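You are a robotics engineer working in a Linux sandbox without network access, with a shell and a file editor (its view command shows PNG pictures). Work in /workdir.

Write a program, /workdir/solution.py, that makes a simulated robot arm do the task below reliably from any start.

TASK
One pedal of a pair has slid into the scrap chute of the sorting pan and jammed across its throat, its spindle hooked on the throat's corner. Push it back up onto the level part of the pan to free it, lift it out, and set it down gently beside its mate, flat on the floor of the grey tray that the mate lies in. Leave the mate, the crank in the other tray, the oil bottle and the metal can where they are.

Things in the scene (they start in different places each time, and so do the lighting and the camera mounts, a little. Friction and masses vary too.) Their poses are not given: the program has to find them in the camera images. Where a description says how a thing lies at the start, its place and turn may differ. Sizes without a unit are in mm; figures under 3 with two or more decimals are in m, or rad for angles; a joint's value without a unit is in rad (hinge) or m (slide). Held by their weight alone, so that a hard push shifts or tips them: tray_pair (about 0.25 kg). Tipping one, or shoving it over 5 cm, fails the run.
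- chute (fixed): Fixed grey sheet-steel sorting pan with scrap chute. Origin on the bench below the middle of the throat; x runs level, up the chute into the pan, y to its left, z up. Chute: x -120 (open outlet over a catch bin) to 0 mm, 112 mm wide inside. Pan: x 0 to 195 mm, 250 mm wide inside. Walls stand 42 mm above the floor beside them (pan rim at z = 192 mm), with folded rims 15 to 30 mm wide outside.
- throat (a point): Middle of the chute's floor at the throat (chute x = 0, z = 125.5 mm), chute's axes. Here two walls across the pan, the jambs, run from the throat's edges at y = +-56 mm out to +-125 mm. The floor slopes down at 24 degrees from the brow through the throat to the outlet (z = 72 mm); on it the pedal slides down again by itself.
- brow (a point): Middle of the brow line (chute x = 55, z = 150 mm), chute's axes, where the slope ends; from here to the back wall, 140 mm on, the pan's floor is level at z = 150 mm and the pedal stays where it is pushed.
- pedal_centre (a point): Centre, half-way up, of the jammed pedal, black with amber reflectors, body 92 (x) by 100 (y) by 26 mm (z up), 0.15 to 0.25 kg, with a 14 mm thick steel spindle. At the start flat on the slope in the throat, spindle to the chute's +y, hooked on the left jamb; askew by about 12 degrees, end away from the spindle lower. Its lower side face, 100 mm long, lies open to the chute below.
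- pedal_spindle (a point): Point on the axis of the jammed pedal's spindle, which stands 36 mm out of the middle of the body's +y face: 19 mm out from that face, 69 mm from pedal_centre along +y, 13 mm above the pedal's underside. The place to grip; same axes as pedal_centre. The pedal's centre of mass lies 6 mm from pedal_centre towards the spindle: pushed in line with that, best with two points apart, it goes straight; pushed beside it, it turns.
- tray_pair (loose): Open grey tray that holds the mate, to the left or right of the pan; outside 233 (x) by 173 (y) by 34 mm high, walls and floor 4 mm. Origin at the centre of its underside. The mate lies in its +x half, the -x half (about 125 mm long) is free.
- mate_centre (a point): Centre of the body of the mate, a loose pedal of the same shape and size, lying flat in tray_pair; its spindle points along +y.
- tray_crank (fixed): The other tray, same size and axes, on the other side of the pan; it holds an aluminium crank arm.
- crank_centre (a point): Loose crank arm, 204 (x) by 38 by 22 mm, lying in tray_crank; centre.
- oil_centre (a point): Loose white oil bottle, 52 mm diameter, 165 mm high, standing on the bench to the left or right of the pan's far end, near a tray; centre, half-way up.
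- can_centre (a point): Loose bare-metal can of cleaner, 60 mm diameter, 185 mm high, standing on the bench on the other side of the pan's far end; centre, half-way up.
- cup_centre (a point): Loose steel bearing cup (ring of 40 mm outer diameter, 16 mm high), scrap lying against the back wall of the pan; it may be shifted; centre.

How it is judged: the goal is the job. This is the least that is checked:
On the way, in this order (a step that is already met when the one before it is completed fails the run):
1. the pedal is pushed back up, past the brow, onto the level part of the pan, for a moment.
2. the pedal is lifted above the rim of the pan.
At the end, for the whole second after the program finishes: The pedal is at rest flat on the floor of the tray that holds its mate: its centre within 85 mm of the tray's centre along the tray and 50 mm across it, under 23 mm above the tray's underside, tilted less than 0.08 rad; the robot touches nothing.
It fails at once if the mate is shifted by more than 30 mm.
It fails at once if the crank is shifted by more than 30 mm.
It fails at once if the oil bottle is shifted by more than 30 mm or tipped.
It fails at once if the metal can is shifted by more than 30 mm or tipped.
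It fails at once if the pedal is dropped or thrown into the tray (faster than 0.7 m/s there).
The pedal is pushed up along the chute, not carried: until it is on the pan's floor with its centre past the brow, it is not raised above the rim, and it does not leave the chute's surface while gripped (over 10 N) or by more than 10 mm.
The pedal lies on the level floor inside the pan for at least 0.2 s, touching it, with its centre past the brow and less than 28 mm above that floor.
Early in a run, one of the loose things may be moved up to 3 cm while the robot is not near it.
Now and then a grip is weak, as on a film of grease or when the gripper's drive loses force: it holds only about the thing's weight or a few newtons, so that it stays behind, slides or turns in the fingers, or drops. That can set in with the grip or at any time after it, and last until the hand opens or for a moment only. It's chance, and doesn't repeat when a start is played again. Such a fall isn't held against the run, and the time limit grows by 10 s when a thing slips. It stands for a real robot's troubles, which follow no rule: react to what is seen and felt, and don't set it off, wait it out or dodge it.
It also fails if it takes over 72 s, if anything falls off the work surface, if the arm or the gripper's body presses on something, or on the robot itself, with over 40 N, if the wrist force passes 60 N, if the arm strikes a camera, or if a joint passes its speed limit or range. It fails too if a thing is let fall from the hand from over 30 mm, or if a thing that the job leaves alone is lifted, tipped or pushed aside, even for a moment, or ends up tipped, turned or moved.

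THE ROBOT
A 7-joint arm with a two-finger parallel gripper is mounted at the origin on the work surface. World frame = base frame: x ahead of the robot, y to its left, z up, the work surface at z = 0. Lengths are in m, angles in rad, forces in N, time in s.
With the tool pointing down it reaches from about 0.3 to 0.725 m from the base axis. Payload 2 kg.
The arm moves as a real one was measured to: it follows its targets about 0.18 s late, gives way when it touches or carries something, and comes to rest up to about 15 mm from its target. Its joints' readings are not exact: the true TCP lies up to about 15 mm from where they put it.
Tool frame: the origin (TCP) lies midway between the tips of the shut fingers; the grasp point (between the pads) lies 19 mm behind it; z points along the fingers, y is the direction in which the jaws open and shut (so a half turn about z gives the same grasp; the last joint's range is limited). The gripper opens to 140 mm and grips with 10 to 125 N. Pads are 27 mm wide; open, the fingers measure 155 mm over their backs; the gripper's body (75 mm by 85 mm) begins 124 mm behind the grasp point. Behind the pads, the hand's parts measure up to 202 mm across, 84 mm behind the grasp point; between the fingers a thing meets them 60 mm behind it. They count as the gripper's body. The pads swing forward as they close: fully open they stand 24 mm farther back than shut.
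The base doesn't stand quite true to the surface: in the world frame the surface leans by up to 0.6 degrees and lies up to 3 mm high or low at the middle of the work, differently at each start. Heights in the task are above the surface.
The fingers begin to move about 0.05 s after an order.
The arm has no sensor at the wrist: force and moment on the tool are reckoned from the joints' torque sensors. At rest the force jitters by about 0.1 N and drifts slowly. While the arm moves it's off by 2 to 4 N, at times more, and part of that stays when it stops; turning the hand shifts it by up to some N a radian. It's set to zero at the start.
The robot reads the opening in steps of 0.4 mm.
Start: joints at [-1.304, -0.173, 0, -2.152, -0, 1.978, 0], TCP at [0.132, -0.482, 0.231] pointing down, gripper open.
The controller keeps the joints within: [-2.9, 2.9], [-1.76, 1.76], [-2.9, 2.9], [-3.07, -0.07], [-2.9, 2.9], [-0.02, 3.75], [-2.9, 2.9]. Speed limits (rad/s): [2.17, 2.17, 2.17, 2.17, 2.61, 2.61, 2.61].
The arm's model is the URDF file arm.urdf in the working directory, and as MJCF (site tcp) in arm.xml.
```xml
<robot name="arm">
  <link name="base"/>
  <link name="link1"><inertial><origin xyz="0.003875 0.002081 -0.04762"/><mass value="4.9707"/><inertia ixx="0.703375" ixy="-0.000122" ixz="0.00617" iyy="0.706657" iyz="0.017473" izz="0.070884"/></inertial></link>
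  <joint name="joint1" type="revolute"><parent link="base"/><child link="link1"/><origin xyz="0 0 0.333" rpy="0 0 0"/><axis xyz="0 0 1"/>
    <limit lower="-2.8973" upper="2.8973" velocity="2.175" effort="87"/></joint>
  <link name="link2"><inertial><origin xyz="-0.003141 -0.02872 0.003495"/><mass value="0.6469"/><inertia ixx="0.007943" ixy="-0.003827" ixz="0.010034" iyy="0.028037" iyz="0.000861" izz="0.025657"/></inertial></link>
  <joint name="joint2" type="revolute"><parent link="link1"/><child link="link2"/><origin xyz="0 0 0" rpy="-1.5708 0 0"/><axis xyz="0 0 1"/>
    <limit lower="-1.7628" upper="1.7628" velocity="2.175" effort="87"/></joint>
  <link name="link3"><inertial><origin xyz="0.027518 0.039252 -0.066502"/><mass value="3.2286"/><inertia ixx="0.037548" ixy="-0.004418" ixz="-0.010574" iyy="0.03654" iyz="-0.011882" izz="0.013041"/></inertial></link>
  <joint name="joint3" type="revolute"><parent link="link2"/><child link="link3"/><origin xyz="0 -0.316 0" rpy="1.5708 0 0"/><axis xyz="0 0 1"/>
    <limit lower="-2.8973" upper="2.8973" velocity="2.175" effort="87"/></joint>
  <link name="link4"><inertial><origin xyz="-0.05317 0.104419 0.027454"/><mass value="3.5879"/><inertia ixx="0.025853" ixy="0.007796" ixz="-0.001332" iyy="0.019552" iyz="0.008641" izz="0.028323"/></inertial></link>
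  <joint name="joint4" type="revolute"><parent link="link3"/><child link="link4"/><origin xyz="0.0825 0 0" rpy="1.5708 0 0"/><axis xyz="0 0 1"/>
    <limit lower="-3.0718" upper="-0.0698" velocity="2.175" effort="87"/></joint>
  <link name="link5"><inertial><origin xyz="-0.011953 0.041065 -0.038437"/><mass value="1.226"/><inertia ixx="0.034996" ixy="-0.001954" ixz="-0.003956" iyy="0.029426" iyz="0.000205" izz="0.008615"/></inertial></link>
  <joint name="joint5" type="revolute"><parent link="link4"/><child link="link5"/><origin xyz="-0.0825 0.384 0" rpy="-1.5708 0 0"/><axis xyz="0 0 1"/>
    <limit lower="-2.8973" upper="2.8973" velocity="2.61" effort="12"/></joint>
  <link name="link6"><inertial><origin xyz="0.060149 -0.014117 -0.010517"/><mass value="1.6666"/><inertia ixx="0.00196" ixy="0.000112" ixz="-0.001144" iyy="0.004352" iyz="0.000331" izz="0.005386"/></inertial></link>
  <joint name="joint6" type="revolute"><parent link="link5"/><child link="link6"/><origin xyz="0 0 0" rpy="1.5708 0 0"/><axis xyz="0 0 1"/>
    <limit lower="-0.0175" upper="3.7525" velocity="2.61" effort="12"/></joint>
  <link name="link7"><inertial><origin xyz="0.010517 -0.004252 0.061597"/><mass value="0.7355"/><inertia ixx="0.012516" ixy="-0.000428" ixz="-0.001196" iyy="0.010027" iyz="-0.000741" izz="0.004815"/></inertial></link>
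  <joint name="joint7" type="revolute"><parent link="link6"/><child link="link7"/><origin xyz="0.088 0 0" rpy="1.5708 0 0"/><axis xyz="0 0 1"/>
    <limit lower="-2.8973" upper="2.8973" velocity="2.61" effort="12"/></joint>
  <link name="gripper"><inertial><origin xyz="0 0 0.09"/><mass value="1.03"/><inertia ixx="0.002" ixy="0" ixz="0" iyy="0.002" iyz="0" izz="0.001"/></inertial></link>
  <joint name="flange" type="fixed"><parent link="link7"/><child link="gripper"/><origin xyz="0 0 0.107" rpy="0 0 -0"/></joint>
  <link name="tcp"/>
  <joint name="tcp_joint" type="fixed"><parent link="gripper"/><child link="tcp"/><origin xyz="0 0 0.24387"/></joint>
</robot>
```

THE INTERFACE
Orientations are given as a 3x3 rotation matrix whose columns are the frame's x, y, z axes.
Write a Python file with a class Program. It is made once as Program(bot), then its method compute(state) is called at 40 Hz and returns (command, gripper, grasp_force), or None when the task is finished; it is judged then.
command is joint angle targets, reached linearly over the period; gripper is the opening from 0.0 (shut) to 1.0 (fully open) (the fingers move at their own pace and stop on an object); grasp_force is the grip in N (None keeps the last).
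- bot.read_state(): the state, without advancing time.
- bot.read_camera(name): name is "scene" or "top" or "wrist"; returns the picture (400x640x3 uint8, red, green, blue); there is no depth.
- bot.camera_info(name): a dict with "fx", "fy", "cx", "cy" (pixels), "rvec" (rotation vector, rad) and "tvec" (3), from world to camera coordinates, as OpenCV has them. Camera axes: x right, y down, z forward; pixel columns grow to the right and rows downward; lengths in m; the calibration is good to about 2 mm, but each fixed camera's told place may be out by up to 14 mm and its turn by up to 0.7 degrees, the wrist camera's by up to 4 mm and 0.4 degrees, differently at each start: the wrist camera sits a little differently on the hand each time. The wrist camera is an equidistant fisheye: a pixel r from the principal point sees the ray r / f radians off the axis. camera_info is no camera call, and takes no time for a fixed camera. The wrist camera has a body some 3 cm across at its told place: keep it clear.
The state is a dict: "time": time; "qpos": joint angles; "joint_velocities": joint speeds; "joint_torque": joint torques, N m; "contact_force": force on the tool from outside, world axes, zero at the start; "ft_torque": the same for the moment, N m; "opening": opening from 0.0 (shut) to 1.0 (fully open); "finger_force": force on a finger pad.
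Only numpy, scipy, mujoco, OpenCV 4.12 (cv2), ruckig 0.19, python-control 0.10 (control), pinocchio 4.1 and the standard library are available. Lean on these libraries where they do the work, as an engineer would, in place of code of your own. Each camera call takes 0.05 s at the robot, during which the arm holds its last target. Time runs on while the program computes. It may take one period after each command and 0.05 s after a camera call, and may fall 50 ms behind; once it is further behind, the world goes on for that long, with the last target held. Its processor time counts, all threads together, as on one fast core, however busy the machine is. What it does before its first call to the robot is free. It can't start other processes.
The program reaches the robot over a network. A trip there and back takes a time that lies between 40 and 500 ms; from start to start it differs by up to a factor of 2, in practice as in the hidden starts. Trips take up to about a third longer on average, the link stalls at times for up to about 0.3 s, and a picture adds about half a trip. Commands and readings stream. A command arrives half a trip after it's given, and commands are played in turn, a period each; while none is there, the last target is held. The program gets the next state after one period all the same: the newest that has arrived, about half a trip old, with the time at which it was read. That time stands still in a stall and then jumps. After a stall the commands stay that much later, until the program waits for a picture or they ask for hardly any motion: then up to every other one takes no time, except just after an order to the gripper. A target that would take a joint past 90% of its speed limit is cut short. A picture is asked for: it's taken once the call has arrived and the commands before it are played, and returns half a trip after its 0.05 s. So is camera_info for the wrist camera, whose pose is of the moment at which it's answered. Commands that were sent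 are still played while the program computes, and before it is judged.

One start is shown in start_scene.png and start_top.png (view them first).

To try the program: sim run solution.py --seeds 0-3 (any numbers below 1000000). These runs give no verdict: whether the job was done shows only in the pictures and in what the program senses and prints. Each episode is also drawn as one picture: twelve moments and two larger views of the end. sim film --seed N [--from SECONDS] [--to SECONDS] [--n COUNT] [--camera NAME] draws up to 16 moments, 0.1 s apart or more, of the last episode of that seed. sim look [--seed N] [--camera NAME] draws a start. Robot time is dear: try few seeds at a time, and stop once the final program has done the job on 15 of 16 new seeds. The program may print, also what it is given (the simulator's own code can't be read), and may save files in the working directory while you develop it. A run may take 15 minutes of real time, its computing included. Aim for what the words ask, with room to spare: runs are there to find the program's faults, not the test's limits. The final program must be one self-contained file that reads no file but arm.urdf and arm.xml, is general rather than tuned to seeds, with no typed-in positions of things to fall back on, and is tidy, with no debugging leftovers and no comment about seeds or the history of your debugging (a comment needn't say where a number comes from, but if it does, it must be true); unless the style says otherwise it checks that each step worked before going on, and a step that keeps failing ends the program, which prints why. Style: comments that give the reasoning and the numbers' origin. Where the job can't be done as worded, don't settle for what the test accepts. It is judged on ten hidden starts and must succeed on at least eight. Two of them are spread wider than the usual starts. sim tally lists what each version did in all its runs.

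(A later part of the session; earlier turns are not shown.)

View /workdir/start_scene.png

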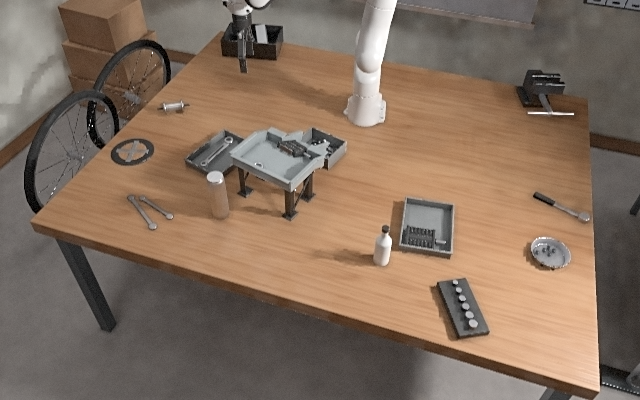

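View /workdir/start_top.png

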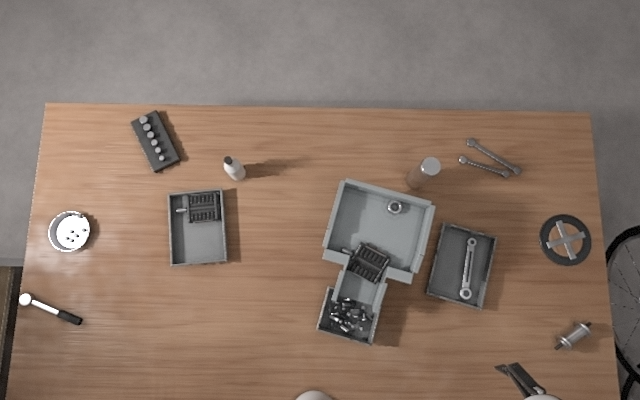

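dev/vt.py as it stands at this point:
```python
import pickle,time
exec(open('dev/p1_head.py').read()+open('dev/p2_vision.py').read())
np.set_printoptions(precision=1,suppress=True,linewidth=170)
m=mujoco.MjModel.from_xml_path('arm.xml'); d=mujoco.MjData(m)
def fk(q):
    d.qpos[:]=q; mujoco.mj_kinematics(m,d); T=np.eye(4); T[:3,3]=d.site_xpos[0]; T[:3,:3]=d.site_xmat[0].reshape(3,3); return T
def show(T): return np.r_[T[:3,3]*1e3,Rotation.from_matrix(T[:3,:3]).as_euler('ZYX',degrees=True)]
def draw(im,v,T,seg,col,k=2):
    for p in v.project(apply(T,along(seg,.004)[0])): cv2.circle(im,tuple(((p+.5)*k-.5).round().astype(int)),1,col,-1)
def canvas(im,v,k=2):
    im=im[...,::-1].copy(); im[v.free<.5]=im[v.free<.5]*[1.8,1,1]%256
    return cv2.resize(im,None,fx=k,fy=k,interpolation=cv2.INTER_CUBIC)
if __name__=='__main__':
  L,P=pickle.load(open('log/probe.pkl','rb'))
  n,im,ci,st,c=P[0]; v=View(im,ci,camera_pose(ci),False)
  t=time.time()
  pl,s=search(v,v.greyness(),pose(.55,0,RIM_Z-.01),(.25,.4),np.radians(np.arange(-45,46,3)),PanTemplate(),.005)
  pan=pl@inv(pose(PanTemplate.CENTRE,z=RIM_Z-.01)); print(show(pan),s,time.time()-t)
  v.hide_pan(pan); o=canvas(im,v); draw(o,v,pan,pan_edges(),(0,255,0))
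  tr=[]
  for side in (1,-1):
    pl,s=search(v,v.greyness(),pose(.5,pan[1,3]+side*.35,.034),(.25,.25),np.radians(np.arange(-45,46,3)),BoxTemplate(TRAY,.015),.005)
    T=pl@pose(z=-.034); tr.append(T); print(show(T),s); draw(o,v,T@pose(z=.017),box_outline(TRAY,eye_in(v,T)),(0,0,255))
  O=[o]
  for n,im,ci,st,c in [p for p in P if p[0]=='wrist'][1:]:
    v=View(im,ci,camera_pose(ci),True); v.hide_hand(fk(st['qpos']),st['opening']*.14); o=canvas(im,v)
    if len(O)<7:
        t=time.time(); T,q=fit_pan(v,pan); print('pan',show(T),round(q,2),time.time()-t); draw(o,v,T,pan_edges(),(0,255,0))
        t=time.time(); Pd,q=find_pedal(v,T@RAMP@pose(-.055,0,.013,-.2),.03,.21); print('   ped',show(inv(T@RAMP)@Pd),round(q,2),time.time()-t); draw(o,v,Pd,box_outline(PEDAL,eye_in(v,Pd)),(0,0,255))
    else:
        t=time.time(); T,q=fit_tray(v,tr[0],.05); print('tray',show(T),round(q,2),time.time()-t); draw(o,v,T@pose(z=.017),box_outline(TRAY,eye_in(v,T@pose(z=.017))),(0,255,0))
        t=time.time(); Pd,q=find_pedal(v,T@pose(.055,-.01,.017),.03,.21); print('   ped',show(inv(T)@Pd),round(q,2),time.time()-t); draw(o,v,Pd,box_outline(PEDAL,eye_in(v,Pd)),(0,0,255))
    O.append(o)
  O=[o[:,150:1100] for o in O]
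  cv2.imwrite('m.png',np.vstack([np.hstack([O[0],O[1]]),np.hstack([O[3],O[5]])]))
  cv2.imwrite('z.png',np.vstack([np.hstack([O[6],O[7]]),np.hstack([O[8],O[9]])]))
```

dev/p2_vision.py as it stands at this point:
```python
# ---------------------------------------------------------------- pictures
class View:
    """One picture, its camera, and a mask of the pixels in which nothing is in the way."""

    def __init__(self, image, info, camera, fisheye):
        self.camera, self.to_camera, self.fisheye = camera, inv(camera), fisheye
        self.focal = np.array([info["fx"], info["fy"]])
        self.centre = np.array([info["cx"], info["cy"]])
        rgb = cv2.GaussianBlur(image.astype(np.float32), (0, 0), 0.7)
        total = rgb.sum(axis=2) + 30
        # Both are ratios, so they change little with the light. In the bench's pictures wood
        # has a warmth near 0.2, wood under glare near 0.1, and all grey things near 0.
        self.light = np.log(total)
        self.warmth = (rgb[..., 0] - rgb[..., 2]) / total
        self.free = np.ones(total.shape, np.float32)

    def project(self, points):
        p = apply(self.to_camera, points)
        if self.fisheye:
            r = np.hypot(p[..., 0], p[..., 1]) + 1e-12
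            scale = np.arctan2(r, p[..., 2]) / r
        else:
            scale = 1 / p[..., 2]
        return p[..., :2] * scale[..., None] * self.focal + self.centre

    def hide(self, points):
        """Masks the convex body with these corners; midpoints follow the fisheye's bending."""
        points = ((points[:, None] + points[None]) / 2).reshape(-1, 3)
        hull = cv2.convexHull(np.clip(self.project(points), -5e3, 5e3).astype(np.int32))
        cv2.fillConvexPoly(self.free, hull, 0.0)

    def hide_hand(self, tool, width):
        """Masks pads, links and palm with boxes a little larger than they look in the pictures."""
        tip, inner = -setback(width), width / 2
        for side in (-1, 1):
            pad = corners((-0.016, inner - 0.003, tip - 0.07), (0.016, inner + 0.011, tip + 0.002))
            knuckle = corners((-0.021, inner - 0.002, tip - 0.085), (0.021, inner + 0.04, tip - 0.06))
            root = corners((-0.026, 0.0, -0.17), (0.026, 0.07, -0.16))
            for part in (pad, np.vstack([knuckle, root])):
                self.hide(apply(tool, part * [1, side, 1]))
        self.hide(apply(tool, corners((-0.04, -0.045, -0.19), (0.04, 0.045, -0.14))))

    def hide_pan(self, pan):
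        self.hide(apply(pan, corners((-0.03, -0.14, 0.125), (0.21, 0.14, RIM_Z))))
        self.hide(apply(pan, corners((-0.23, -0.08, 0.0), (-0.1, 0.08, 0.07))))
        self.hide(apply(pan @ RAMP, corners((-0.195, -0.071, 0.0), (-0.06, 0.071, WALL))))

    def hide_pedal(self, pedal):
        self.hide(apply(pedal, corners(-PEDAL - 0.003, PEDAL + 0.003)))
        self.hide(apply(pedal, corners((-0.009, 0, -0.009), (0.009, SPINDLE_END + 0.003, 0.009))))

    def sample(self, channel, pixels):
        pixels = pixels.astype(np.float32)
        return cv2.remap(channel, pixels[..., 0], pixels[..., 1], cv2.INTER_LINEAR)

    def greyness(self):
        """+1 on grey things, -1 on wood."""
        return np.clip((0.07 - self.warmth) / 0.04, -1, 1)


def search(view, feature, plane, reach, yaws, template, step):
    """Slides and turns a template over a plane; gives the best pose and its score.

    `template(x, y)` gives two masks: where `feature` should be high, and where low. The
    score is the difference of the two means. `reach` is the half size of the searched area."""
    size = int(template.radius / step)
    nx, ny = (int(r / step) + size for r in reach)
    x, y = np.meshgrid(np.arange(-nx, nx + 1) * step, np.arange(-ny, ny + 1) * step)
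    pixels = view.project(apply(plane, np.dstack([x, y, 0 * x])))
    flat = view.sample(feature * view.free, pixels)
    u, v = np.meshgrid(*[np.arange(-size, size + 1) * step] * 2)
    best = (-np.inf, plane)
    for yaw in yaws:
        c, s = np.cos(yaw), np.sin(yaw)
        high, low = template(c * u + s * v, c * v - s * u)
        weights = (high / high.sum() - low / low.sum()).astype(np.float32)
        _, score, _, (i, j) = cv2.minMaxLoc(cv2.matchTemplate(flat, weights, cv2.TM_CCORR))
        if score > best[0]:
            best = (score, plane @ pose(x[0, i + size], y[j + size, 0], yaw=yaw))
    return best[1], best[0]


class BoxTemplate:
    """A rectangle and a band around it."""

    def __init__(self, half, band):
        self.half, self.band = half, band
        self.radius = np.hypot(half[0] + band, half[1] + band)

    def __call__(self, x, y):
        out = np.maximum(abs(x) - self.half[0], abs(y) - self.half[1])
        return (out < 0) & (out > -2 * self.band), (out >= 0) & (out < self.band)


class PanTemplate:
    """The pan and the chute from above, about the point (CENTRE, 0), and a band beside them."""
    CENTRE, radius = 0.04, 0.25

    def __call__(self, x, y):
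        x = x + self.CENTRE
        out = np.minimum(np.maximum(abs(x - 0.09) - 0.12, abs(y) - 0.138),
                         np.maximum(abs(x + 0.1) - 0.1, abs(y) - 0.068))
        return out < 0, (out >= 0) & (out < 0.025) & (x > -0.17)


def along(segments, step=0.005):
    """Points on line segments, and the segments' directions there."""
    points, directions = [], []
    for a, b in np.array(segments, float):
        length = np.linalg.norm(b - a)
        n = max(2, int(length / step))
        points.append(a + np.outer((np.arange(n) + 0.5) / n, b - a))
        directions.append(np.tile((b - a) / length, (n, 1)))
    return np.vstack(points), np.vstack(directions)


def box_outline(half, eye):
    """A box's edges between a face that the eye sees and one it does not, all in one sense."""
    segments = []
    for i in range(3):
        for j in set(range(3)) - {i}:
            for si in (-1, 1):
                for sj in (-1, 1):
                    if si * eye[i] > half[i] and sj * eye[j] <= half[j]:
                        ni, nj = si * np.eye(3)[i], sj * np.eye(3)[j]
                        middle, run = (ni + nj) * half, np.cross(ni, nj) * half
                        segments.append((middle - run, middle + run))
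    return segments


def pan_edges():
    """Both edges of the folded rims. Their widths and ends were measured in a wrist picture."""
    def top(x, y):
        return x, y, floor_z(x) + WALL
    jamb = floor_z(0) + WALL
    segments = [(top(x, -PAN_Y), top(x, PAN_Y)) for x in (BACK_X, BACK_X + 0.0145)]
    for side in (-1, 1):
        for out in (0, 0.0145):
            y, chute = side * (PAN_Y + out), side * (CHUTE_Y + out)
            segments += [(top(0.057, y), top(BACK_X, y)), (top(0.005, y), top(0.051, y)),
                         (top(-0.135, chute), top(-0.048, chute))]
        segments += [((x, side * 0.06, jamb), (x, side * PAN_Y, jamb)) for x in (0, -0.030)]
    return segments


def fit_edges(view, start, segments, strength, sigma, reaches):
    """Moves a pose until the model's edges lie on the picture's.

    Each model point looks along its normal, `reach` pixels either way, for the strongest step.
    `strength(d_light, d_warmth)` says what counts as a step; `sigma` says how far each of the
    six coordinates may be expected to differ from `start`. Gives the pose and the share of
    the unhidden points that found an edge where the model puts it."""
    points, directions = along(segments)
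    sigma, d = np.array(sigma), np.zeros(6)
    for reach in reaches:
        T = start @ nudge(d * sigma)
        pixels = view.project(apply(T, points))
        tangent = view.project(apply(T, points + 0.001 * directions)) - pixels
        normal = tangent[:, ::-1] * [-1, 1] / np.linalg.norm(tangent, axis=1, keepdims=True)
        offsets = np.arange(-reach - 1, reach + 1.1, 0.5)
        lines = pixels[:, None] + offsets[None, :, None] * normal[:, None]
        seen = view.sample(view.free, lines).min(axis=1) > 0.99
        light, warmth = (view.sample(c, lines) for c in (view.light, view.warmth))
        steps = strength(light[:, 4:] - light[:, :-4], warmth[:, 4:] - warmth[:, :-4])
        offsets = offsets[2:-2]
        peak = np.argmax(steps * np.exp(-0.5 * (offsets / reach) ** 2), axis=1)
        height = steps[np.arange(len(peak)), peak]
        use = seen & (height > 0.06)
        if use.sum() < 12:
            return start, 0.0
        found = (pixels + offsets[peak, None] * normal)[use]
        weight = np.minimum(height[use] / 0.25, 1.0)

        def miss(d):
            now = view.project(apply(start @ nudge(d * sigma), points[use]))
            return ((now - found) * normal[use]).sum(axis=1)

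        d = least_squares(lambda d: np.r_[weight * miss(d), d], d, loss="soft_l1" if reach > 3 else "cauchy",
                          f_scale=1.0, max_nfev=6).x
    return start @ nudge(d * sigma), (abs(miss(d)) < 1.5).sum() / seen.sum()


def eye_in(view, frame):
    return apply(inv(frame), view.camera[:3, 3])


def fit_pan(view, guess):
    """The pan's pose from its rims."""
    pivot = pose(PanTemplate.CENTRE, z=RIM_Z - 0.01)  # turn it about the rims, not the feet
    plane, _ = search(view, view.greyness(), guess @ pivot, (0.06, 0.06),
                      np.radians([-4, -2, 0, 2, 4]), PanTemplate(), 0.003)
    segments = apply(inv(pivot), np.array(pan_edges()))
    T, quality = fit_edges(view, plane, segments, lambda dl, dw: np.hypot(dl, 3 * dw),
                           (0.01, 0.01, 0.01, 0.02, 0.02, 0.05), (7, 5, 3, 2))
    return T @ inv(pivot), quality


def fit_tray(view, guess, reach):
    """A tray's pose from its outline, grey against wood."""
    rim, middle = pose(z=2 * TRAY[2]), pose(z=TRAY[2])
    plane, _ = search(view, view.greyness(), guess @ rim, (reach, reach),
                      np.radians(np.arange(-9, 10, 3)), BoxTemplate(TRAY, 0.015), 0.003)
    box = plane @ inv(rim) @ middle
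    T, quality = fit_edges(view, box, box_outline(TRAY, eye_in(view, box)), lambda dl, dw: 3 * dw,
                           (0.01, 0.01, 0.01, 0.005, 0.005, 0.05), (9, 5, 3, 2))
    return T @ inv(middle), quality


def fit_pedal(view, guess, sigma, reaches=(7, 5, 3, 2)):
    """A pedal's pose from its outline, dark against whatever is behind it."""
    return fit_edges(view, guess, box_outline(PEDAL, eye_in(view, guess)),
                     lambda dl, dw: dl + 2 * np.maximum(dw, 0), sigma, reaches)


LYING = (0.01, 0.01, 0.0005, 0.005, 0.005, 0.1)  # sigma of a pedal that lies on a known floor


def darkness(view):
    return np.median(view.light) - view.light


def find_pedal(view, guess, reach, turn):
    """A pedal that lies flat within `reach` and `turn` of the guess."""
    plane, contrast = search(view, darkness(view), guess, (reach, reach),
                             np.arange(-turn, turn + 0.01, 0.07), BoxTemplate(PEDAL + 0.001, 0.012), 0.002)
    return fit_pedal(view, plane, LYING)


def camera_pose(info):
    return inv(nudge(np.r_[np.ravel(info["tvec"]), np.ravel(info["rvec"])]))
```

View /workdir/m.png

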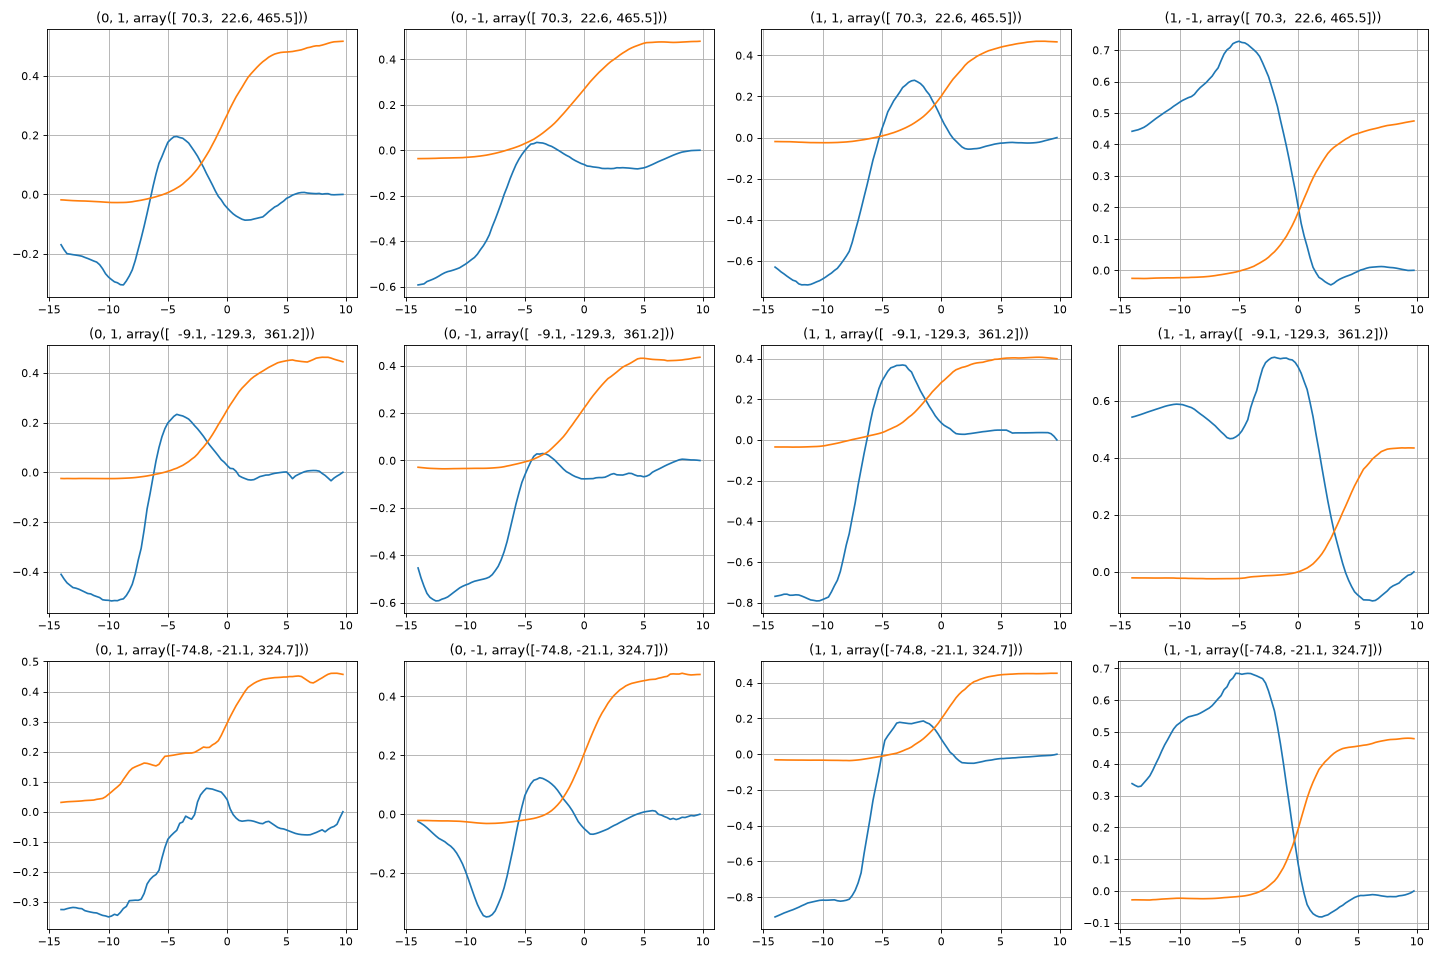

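```bash
cd /workdir; python - <<'E'
s=open('dev/p2_vision.py').read()
s=s.replace('''            knuckle = corners((-0.021, inner - 0.002, tip - 0.085), (0.021, inner + 0.04, tip - 0.06))
            root = corners((-0.026, 0.0, -0.17), (0.026, 0.07, -0.16))
''','''            knuckle = corners((-0.016, inner + 0.004, tip - 0.078), (0.016, inner + 0.038, tip - 0.064))
            root = corners((-0.02, 0.003, -0.145), (0.02, 0.06, -0.135))
''').replace("corners((-0.04, -0.045, -0.19), (0.04, 0.045, -0.14))","corners((-0.034, -0.045, -0.17), (0.034, 0.045, -0.145))")
a=s.index('def fit_edges'); b=s.index('def eye_in')
s=s[:a]+'''def image_normals(view, T, points, directions):
    """Where model points fall in the picture, and the normals of their edges there."""
    pixels = view.project(apply(T, points))
    tangent = view.project(apply(T, points + 0.001 * directions)) - pixels
    return pixels, tangent[:, ::-1] * [-1, 1] / np.linalg.norm(tangent, axis=1, keepdims=True)


def search_edges(view, guess, segments, shifts, yaws, spacing, blur):
    """Tries every shift and yaw of an edge model; gives the one with the most edge under it."""
    points, directions = along(segments, spacing)
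    light, warmth = ([cv2.Sobel(c, cv2.CV_32F, i, 1 - i, scale=0.25) for i in (1, 0)]
                     for c in (view.light, view.warmth))
    maps = []
    for angle in np.arange(6) * np.pi / 6:
        dl, dw = (g[0] * np.float32(np.cos(angle)) + g[1] * np.float32(np.sin(angle))
                  for g in (light, warmth))
        strength = np.minimum(cv2.magnitude(dl, 3 * dw) / 0.2, 1) * view.free
        maps.append(cv2.GaussianBlur(strength, (0, 0), blur))
    maps = np.array(maps)
    maps[:, [0, -1]] = maps[:, :, [0, -1]] = 0
    best = (-1.0, guess)
    for yaw in yaws:
        T = guess @ pose(yaw=yaw)
        normal = image_normals(view, T, points, directions)[1]
        which = np.round(np.arctan2(normal[:, 1], normal[:, 0]) * 6 / np.pi).astype(int) % 6
        pixels = view.project(apply(T, points) + (shifts @ guess[:3, :3].T)[:, None])
        u, v = np.clip(pixels + 0.5, 0, np.array(maps.shape[:0:-1]) - 1).astype(int).transpose(2, 0, 1)
        scores = maps[which, v, u].mean(axis=1)
        if scores.max() > best[0]:
            best = (scores.max(), guess @ pose(*shifts[scores.argmax()], yaw=yaw))
    return best[1], best[0]


def grid(xs, ys, zs=(0.0,)):
    return np.stack(np.meshgrid(xs, ys, zs), axis=-1).reshape(-1, 3)


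def span(reach, step):
    return np.arange(-round(reach / step), round(reach / step) + 1) * step


def fit_edges(view, start, segments, strength, sigma, reaches):
    """Moves a pose until the model's edges lie on the picture's.

    Each model point looks along its normal, `reach` pixels either way, for the strongest step.
    `strength(d_light, d_warmth)` says what counts as a step; `sigma` says how far each of the
    six coordinates may be expected to differ from `start`. Gives the pose and the share of
    the unhidden points that found an edge where the model puts it."""
    points, directions = along(segments)
    sigma, d = np.array(sigma), np.zeros(6)
    for reach in reaches:
        pixels, normal = image_normals(view, start @ nudge(d * sigma), points, directions)
        offsets = span(reach + 1, 0.5)
        lines = pixels[:, None] + offsets[None, :, None] * normal[:, None]
        seen = view.sample(view.free, lines).min(axis=1) > 0.99
        light, warmth = (view.sample(c, lines) for c in (view.light, view.warmth))
        steps = strength(light[:, 4:] - light[:, :-4], warmth[:, 4:] - warmth[:, :-4])
        offsets = offsets[2:-2]
        peak = np.argmax(steps * np.exp(-0.125 * (offsets / reach) ** 2), axis=1)
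        height = steps[np.arange(len(peak)), peak]
        use = seen & (height > 0.06)
        if use.sum() < 12:
            return start, 0.0
        found = (pixels + offsets[peak, None] * normal)[use]
        # Neighbours on an edge share their errors, so each counts as if good to 3 pixels only.
        weight = np.minimum(height[use] / 0.25, 1.0) / 3

        def miss(d):
            now = view.project(apply(start @ nudge(d * sigma), points[use]))
            return ((now - found) * normal[use]).sum(axis=1)

        def cost(d):  # Cauchy loss on the edges, which have outliers, and none on the prior
            r, scale = miss(d), reach / 2
            return np.r_[weight * scale * np.sign(r) * np.sqrt(np.log1p((r / scale) ** 2)), d]

        d = least_squares(cost, d, method="lm", x_scale=1.0, xtol=1e-3, ftol=1e-4).x
    return start @ nudge(d * sigma), (abs(miss(d)) < 1.5).sum() / seen.sum()


'''+s[b:]
a=s.index('def fit_pan'); b=s.index('def fit_tray')
s=s[:a]+'''def fit_pan(view, guess, reach):
    """The pan's pose from its rims; `reach` is how far off the guess may be."""
    pivot = pose(PanTemplate.CENTRE, z=RIM_Z - 0.01)  # turn it about the rims, not the feet
    segments = apply(inv(pivot), np.array(pan_edges()))
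    shifts = grid(span(reach, 0.004), span(reach, 0.004), span(0.4 * reach, 0.008))
    start, _ = search_edges(view, guess @ pivot, segments, shifts, span(reach, 0.025), 0.025, 2.0)
    T, quality = fit_edges(view, start, segments, lambda dl, dw: np.hypot(dl, 3 * dw),
                           (0.01, 0.01, 0.01, 0.015, 0.015, 0.05), (5, 3, 2))
    return T @ inv(pivot), quality


def find_cup(view, pan):
    """The bearing cup's top in the pan, from its outer edge and its bore (measured: 26 mm)."""
    angles = np.linspace(0, 2 * np.pi, 13)
    circle = np.c_[np.cos(angles), np.sin(angles), 0 * angles]
    segments = [(r * a, r * b) for r in (CUP_R, 0.013) for a, b in zip(circle, circle[1:])]
    shifts = grid(np.arange(0.12, BACK_X - CUP_R + 0.003, 0.002), span(PAN_Y - CUP_R, 0.002))
    return search_edges(view, pan @ pose(z=FLOOR_Z + CUP_H), segments, shifts, [0.0], 0.01, 1.2)


'''+s[b:]
open('dev/p2_vision.py','w').write(s)
s=open('dev/vt.py').read()
s=s.replace("fit_pan(v,pan);","fit_pan(v,pan,.05); C,cs=find_cup(v,T); print('cup',show(inv(T)@C),cs);").replace("im[v.free<.5]*[1.8,1,1]%256","im[v.free<.5]*[.7,.7,.7]+[60,0,0]")
open('dev/vt.py','w').write(s)
E
python dev/vt.py
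```

View /workdir/m.png

```text
[546.4 -64.6   0.  -15.    0.    0. ] 1.6644868850708008 0.05280137062072754
[475.  360.4   0.    0.    0.    0. ] 1.3651044368743896
[ 445.  -329.6    0.   -12.     0.     0. ] 1.4793674945831299
cup [ 120. -104.  166.    0.    0.   -0.] 0.047560107
pan [514.  -72.2   1.6 -15.1  -0.2  -0.1] 0.68 0.28304052352905273
   ped [-25.   -2.1  13.  -12.8   0.   -0. ] 0.61 0.04557442665100098
cup [ 120. -104.  166.   -0.    0.    0.] 0.0
pan [507.4 -65.   -9.7 -14.   -0.   -0. ] 0.54 0.2526721954345703
   ped [-23.8  -7.3  13.   -2.5   0.    0. ] 0.69 0.03165173530578613
cup [166. 104. 166.   0.   0.  -0.] 0.018527433
pan [541.8 -76.1  10.7 -14.6  -0.4   0.1] 0.87 0.248213529586792
   ped [-78.3   8.5  13.    0.5   0.   -0. ] 0.45 0.037914276123046875
cup [178. 104. 166.   0.   0.  -0.] 0.37681937
pan [523.1 -65.4  -3.7 -12.3  -0.    0.2] 0.67 0.24100852012634277
   ped [-83.6   9.9  13.    0.6   0.   -0. ] 0.0 0.014051437377929688
cup [174. -10. 166.   0.   0.   0.] 0.22502138
pan [538.6 -74.6  13.8 -14.8  -0.2  -0.2] 1.0 0.2397594451904297
   ped [-52.9  -2.5  13.  -12.7   0.    0. ] 0.69 0.03216052055358887
cup [170.  22. 166.  -0.   0.  -0.] 0.8129015
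pan [538.2 -81.5  11.  -14.9  -0.3  -0.5] 0.95 0.2383887767791748
   ped [-52.7  -1.9  13.  -13.6   0.    0. ] 0.7 0.03376650810241699
tray [475.1 346.7  21.1   4.1  -0.   -0. ] 0.97 0.035210371017456055
   ped [ 61.1 -25.   17.    0.8  -0.   -0. ] 0.64 0.03859448432922363
tray [472.5 354.4  15.9   4.9  -0.   -0. ] 1.0 0.031697988510131836
   ped [ 60.1 -28.3  17.   -0.3  -0.   -0. ] 0.73 0.03289508819580078
tray [473.3 352.3  18.9   4.7  -0.    0. ] 1.0 0.032814741134643555
   ped [ 36.2 -25.6  17.   -0.8   0.    0. ] 0.35 0.029619455337524414
```

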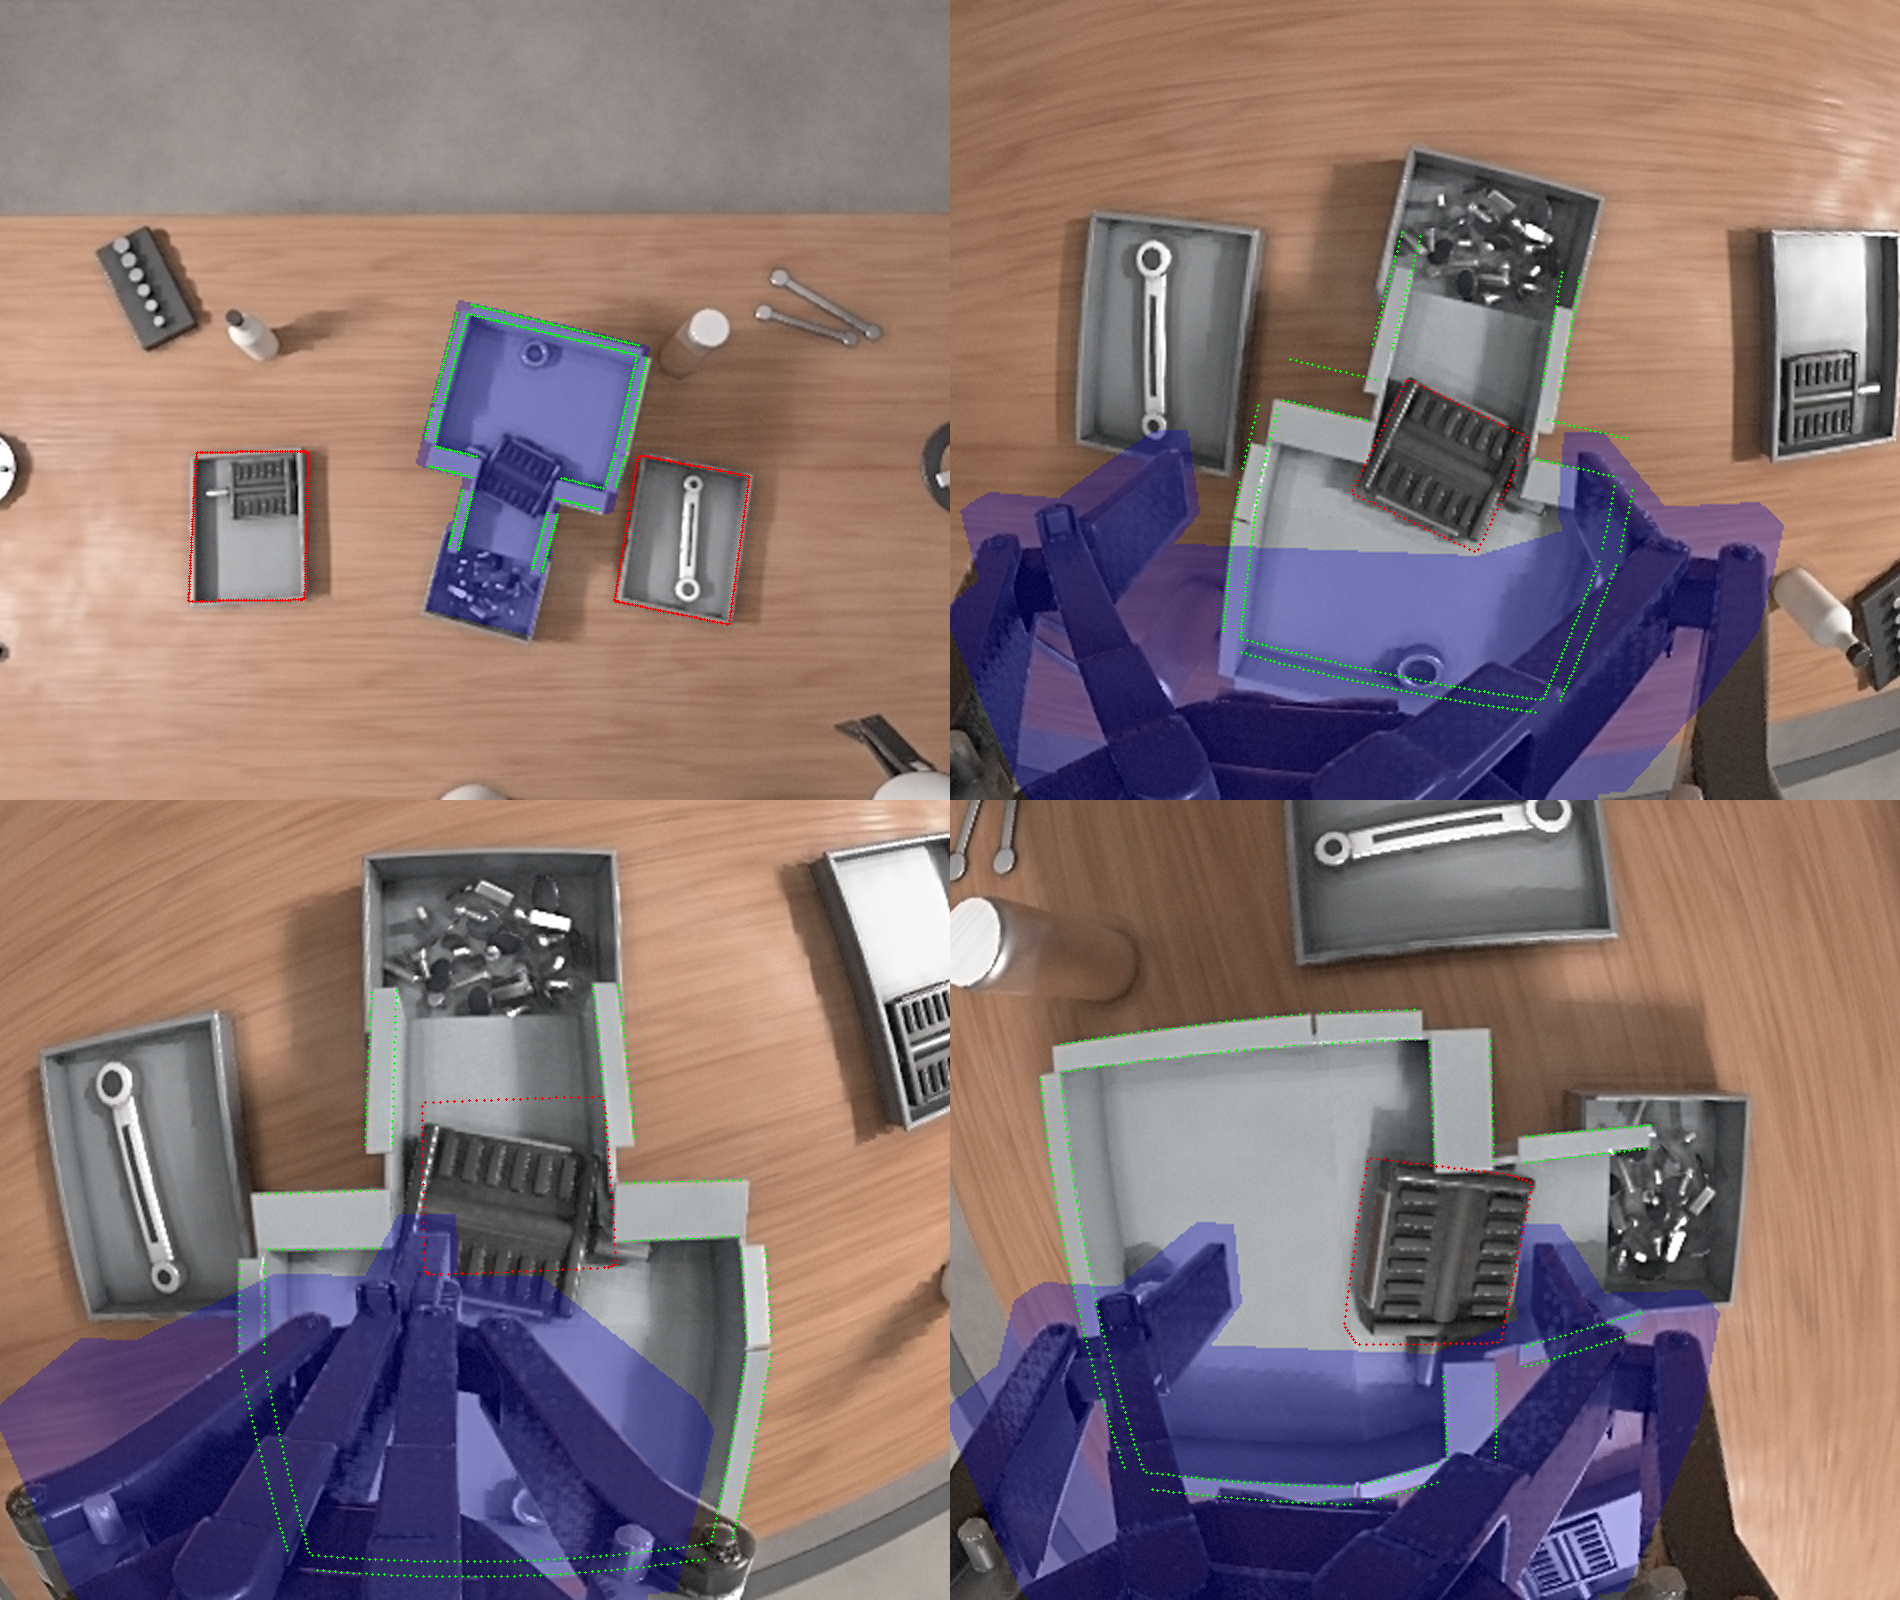

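```bash
cd /workdir; python - <<'E'
s=open('dev/p2_vision.py').read()
s=s.replace("corners((-0.02, 0.003, -0.145), (0.02, 0.06, -0.135))","corners((-0.02, 0.003, -0.175), (0.02, 0.06, -0.165))").replace("corners((-0.034, -0.045, -0.17), (0.034, 0.045, -0.145))","corners((-0.02, -0.045, -0.19), (0.03, 0.045, -0.16))")
s=s.replace("strength = np.minimum(cv2.magnitude(dl, 3 * dw) / 0.2, 1) * view.free","strength = np.minimum(cv2.magnitude(dl, 3 * dw) / 0.2, 1)\n        strength[view.free == 0] = 0.3  # hidden parts neither attract nor repel")
s=s.replace("def camera_pose",'''def fit_fingers(view, tool, width):
    """Where the picture shows the pads, as a shift from the tool frame."""
    half = np.array([PAD_HALF, PAD_THICK / 2, 0.03])
    segments = []
    for side in (-1, 1):
        centre = np.array([0, side * (width + PAD_THICK) / 2, -setback(width) - half[2]])
        for a, b in box_outline(half, eye_in(view, tool) - centre):
            if max(a[2], b[2]) > 0:  # the pads' outer halves: the links hide the rest
                a[2], b[2] = max(a[2], 0), max(b[2], 0)
                segments.append((a + centre, b + centre))
    T, quality = fit_edges(view, tool, segments, lambda dl, dw: dl + 2 * np.maximum(dw, 0),
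                           (0.01, 0.01, 0.004, 1e-4, 1e-4, 1e-4), (9, 5, 3, 2), 0.002)
    return (inv(tool) @ T)[:3, 3], quality, T, segments


def camera_pose''').replace("sigma, reaches):\n    \"\"\"Moves","sigma, reaches, spacing=0.005):\n    \"\"\"Moves").replace("points, directions = along(segments)\n","points, directions = along(segments, spacing)\n")
open('dev/p2_vision.py','w').write(s)
E
python dev/vt.py
cat > dev/ft.py <<'E'
exec(open('dev/vt.py').read().split("if __name__")[0])
L,P=pickle.load(open('log/probe.pkl','rb'))
O=[]
for n,im,ci,st,c in [p for p in P if p[0]=='wrist']:
    v=View(im,ci,camera_pose(ci),True); dd,q,T,seg=fit_fingers(v,fk(st['qpos']),st['opening']*.14); print(st['opening'],dd*1e3,q)
    o=canvas(im,v,6); draw(o,v,T,seg,(0,255,0),6); O.append(o[200*6:290*6,130*6:440*6])
cv2.imwrite('z.png',np.vstack([O[0],O[7],O[4]]))
E
python dev/ft.py
```

View /workdir/z.png

```text
[546.4 -64.6   0.  -15.    0.    0. ] 1.6644868850708008 0.043982744216918945
[475.  360.4   0.    0.    0.    0. ] 1.3651044368743896
[ 445.  -329.6    0.   -12.     0.     0. ] 1.4793674945831299
cup [170.  -0. 166.  -0.   0.   0.] 0.37457553
pan [541.9 -78.8   9.4 -15.3  -0.2  -0.2] 0.86 0.25827717781066895
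   ped [-56.6 -10.1  13.   -8.9  -0.   -0. ] 0.64 0.03742718696594238
cup [178. -54. 166.  -0.   0.   0.] 0.29999998
pan [516.8 -68.2  -3.3 -14.5  -0.2  -0. ] 0.66 0.22812986373901367
   ped [-33.   -6.4  13.   -2.8   0.   -0. ] 0.66 0.03278183937072754
cup [ 120. -104.  166.   -0.    0.   -0.] 0.29999998
pan [541.5 -76.3  11.2 -14.6  -0.4   0.1] 0.88 0.2233731746673584
   ped [-78.8   8.6  13.    0.5   0.   -0. ] 0.45 0.03210735321044922
cup [ 130. -104.  166.   -0.    0.   -0.] 0.29999998
pan [495.3 -65.4 -15.4 -17.4   0.1  -0.1] 0.46 0.2284693717956543
   ped [-76.2  11.5  13.    2.   -0.   -0. ] 0.4 0.026051044464111328
cup [176.  -2. 166.  -0.   0.   0.] 0.37096056
pan [538.7 -74.7  13.7 -14.9  -0.2  -0.2] 1.0 0.20572996139526367
   ped [-53.2  -2.3  13.  -12.2   0.    0. ] 0.66 0.020264863967895508
cup [170.  22. 166.   0.   0.   0.] 0.8135762
pan [538.1 -81.4  11.1 -14.8  -0.3  -0.5] 0.93 0.1755390167236328
   ped [-52.6  -1.9  13.  -13.6   0.    0. ] 0.67 0.019672870635986328
tray [475.1 346.7  21.1   4.1  -0.   -0. ] 0.97 0.02073383331298828
   ped [ 61.1 -25.   17.    0.8  -0.   -0. ] 0.64 0.022647857666015625
tray [472.7 354.3  17.    4.9  -0.    0. ] 0.99 0.01935124397277832
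   ped [ 59.9 -28.5  17.   -0.1  -0.   -0. ] 0.65 0.01863861083984375
tray [473.3 352.2  18.9   4.5  -0.    0. ] 1.0 0.019861459732055664
   ped [ 58.6 -25.   17.    0.3  -0.   -0. ] 0.85 0.0168914794921875
1.0000714285714285 [ 3.6 -0.9 -3.6] 0.6630434782608695
1.0000714285714285 [ 4.1 -0.6 -3.2] 0.6195652173913043
0.34874285714285713 [ 3.2 -0.3 -1.6] 0.7065217391304348
0.0 [3.8 4.4 0.8] 0.45652173913043476
0.34874285714285713 [ 3.5 -0.9 -1.6] 0.6847826086956522
0.8000571428571428 [ 3.6 -0.9 -2.8] 0.6630434782608695
0.6590214285714285 [ 3.1 -0.5 -3.6] 0.6847826086956522
0.6590214285714285 [ 4.  -0.9 -3.3] 0.8260869565217391
0.6590214285714285 [ 3.7 -1.4  0.4] 0.6739130434782609
0.6590214285714285 [ 0.6 -1.2 -3.8] 0.6956521739130435
```

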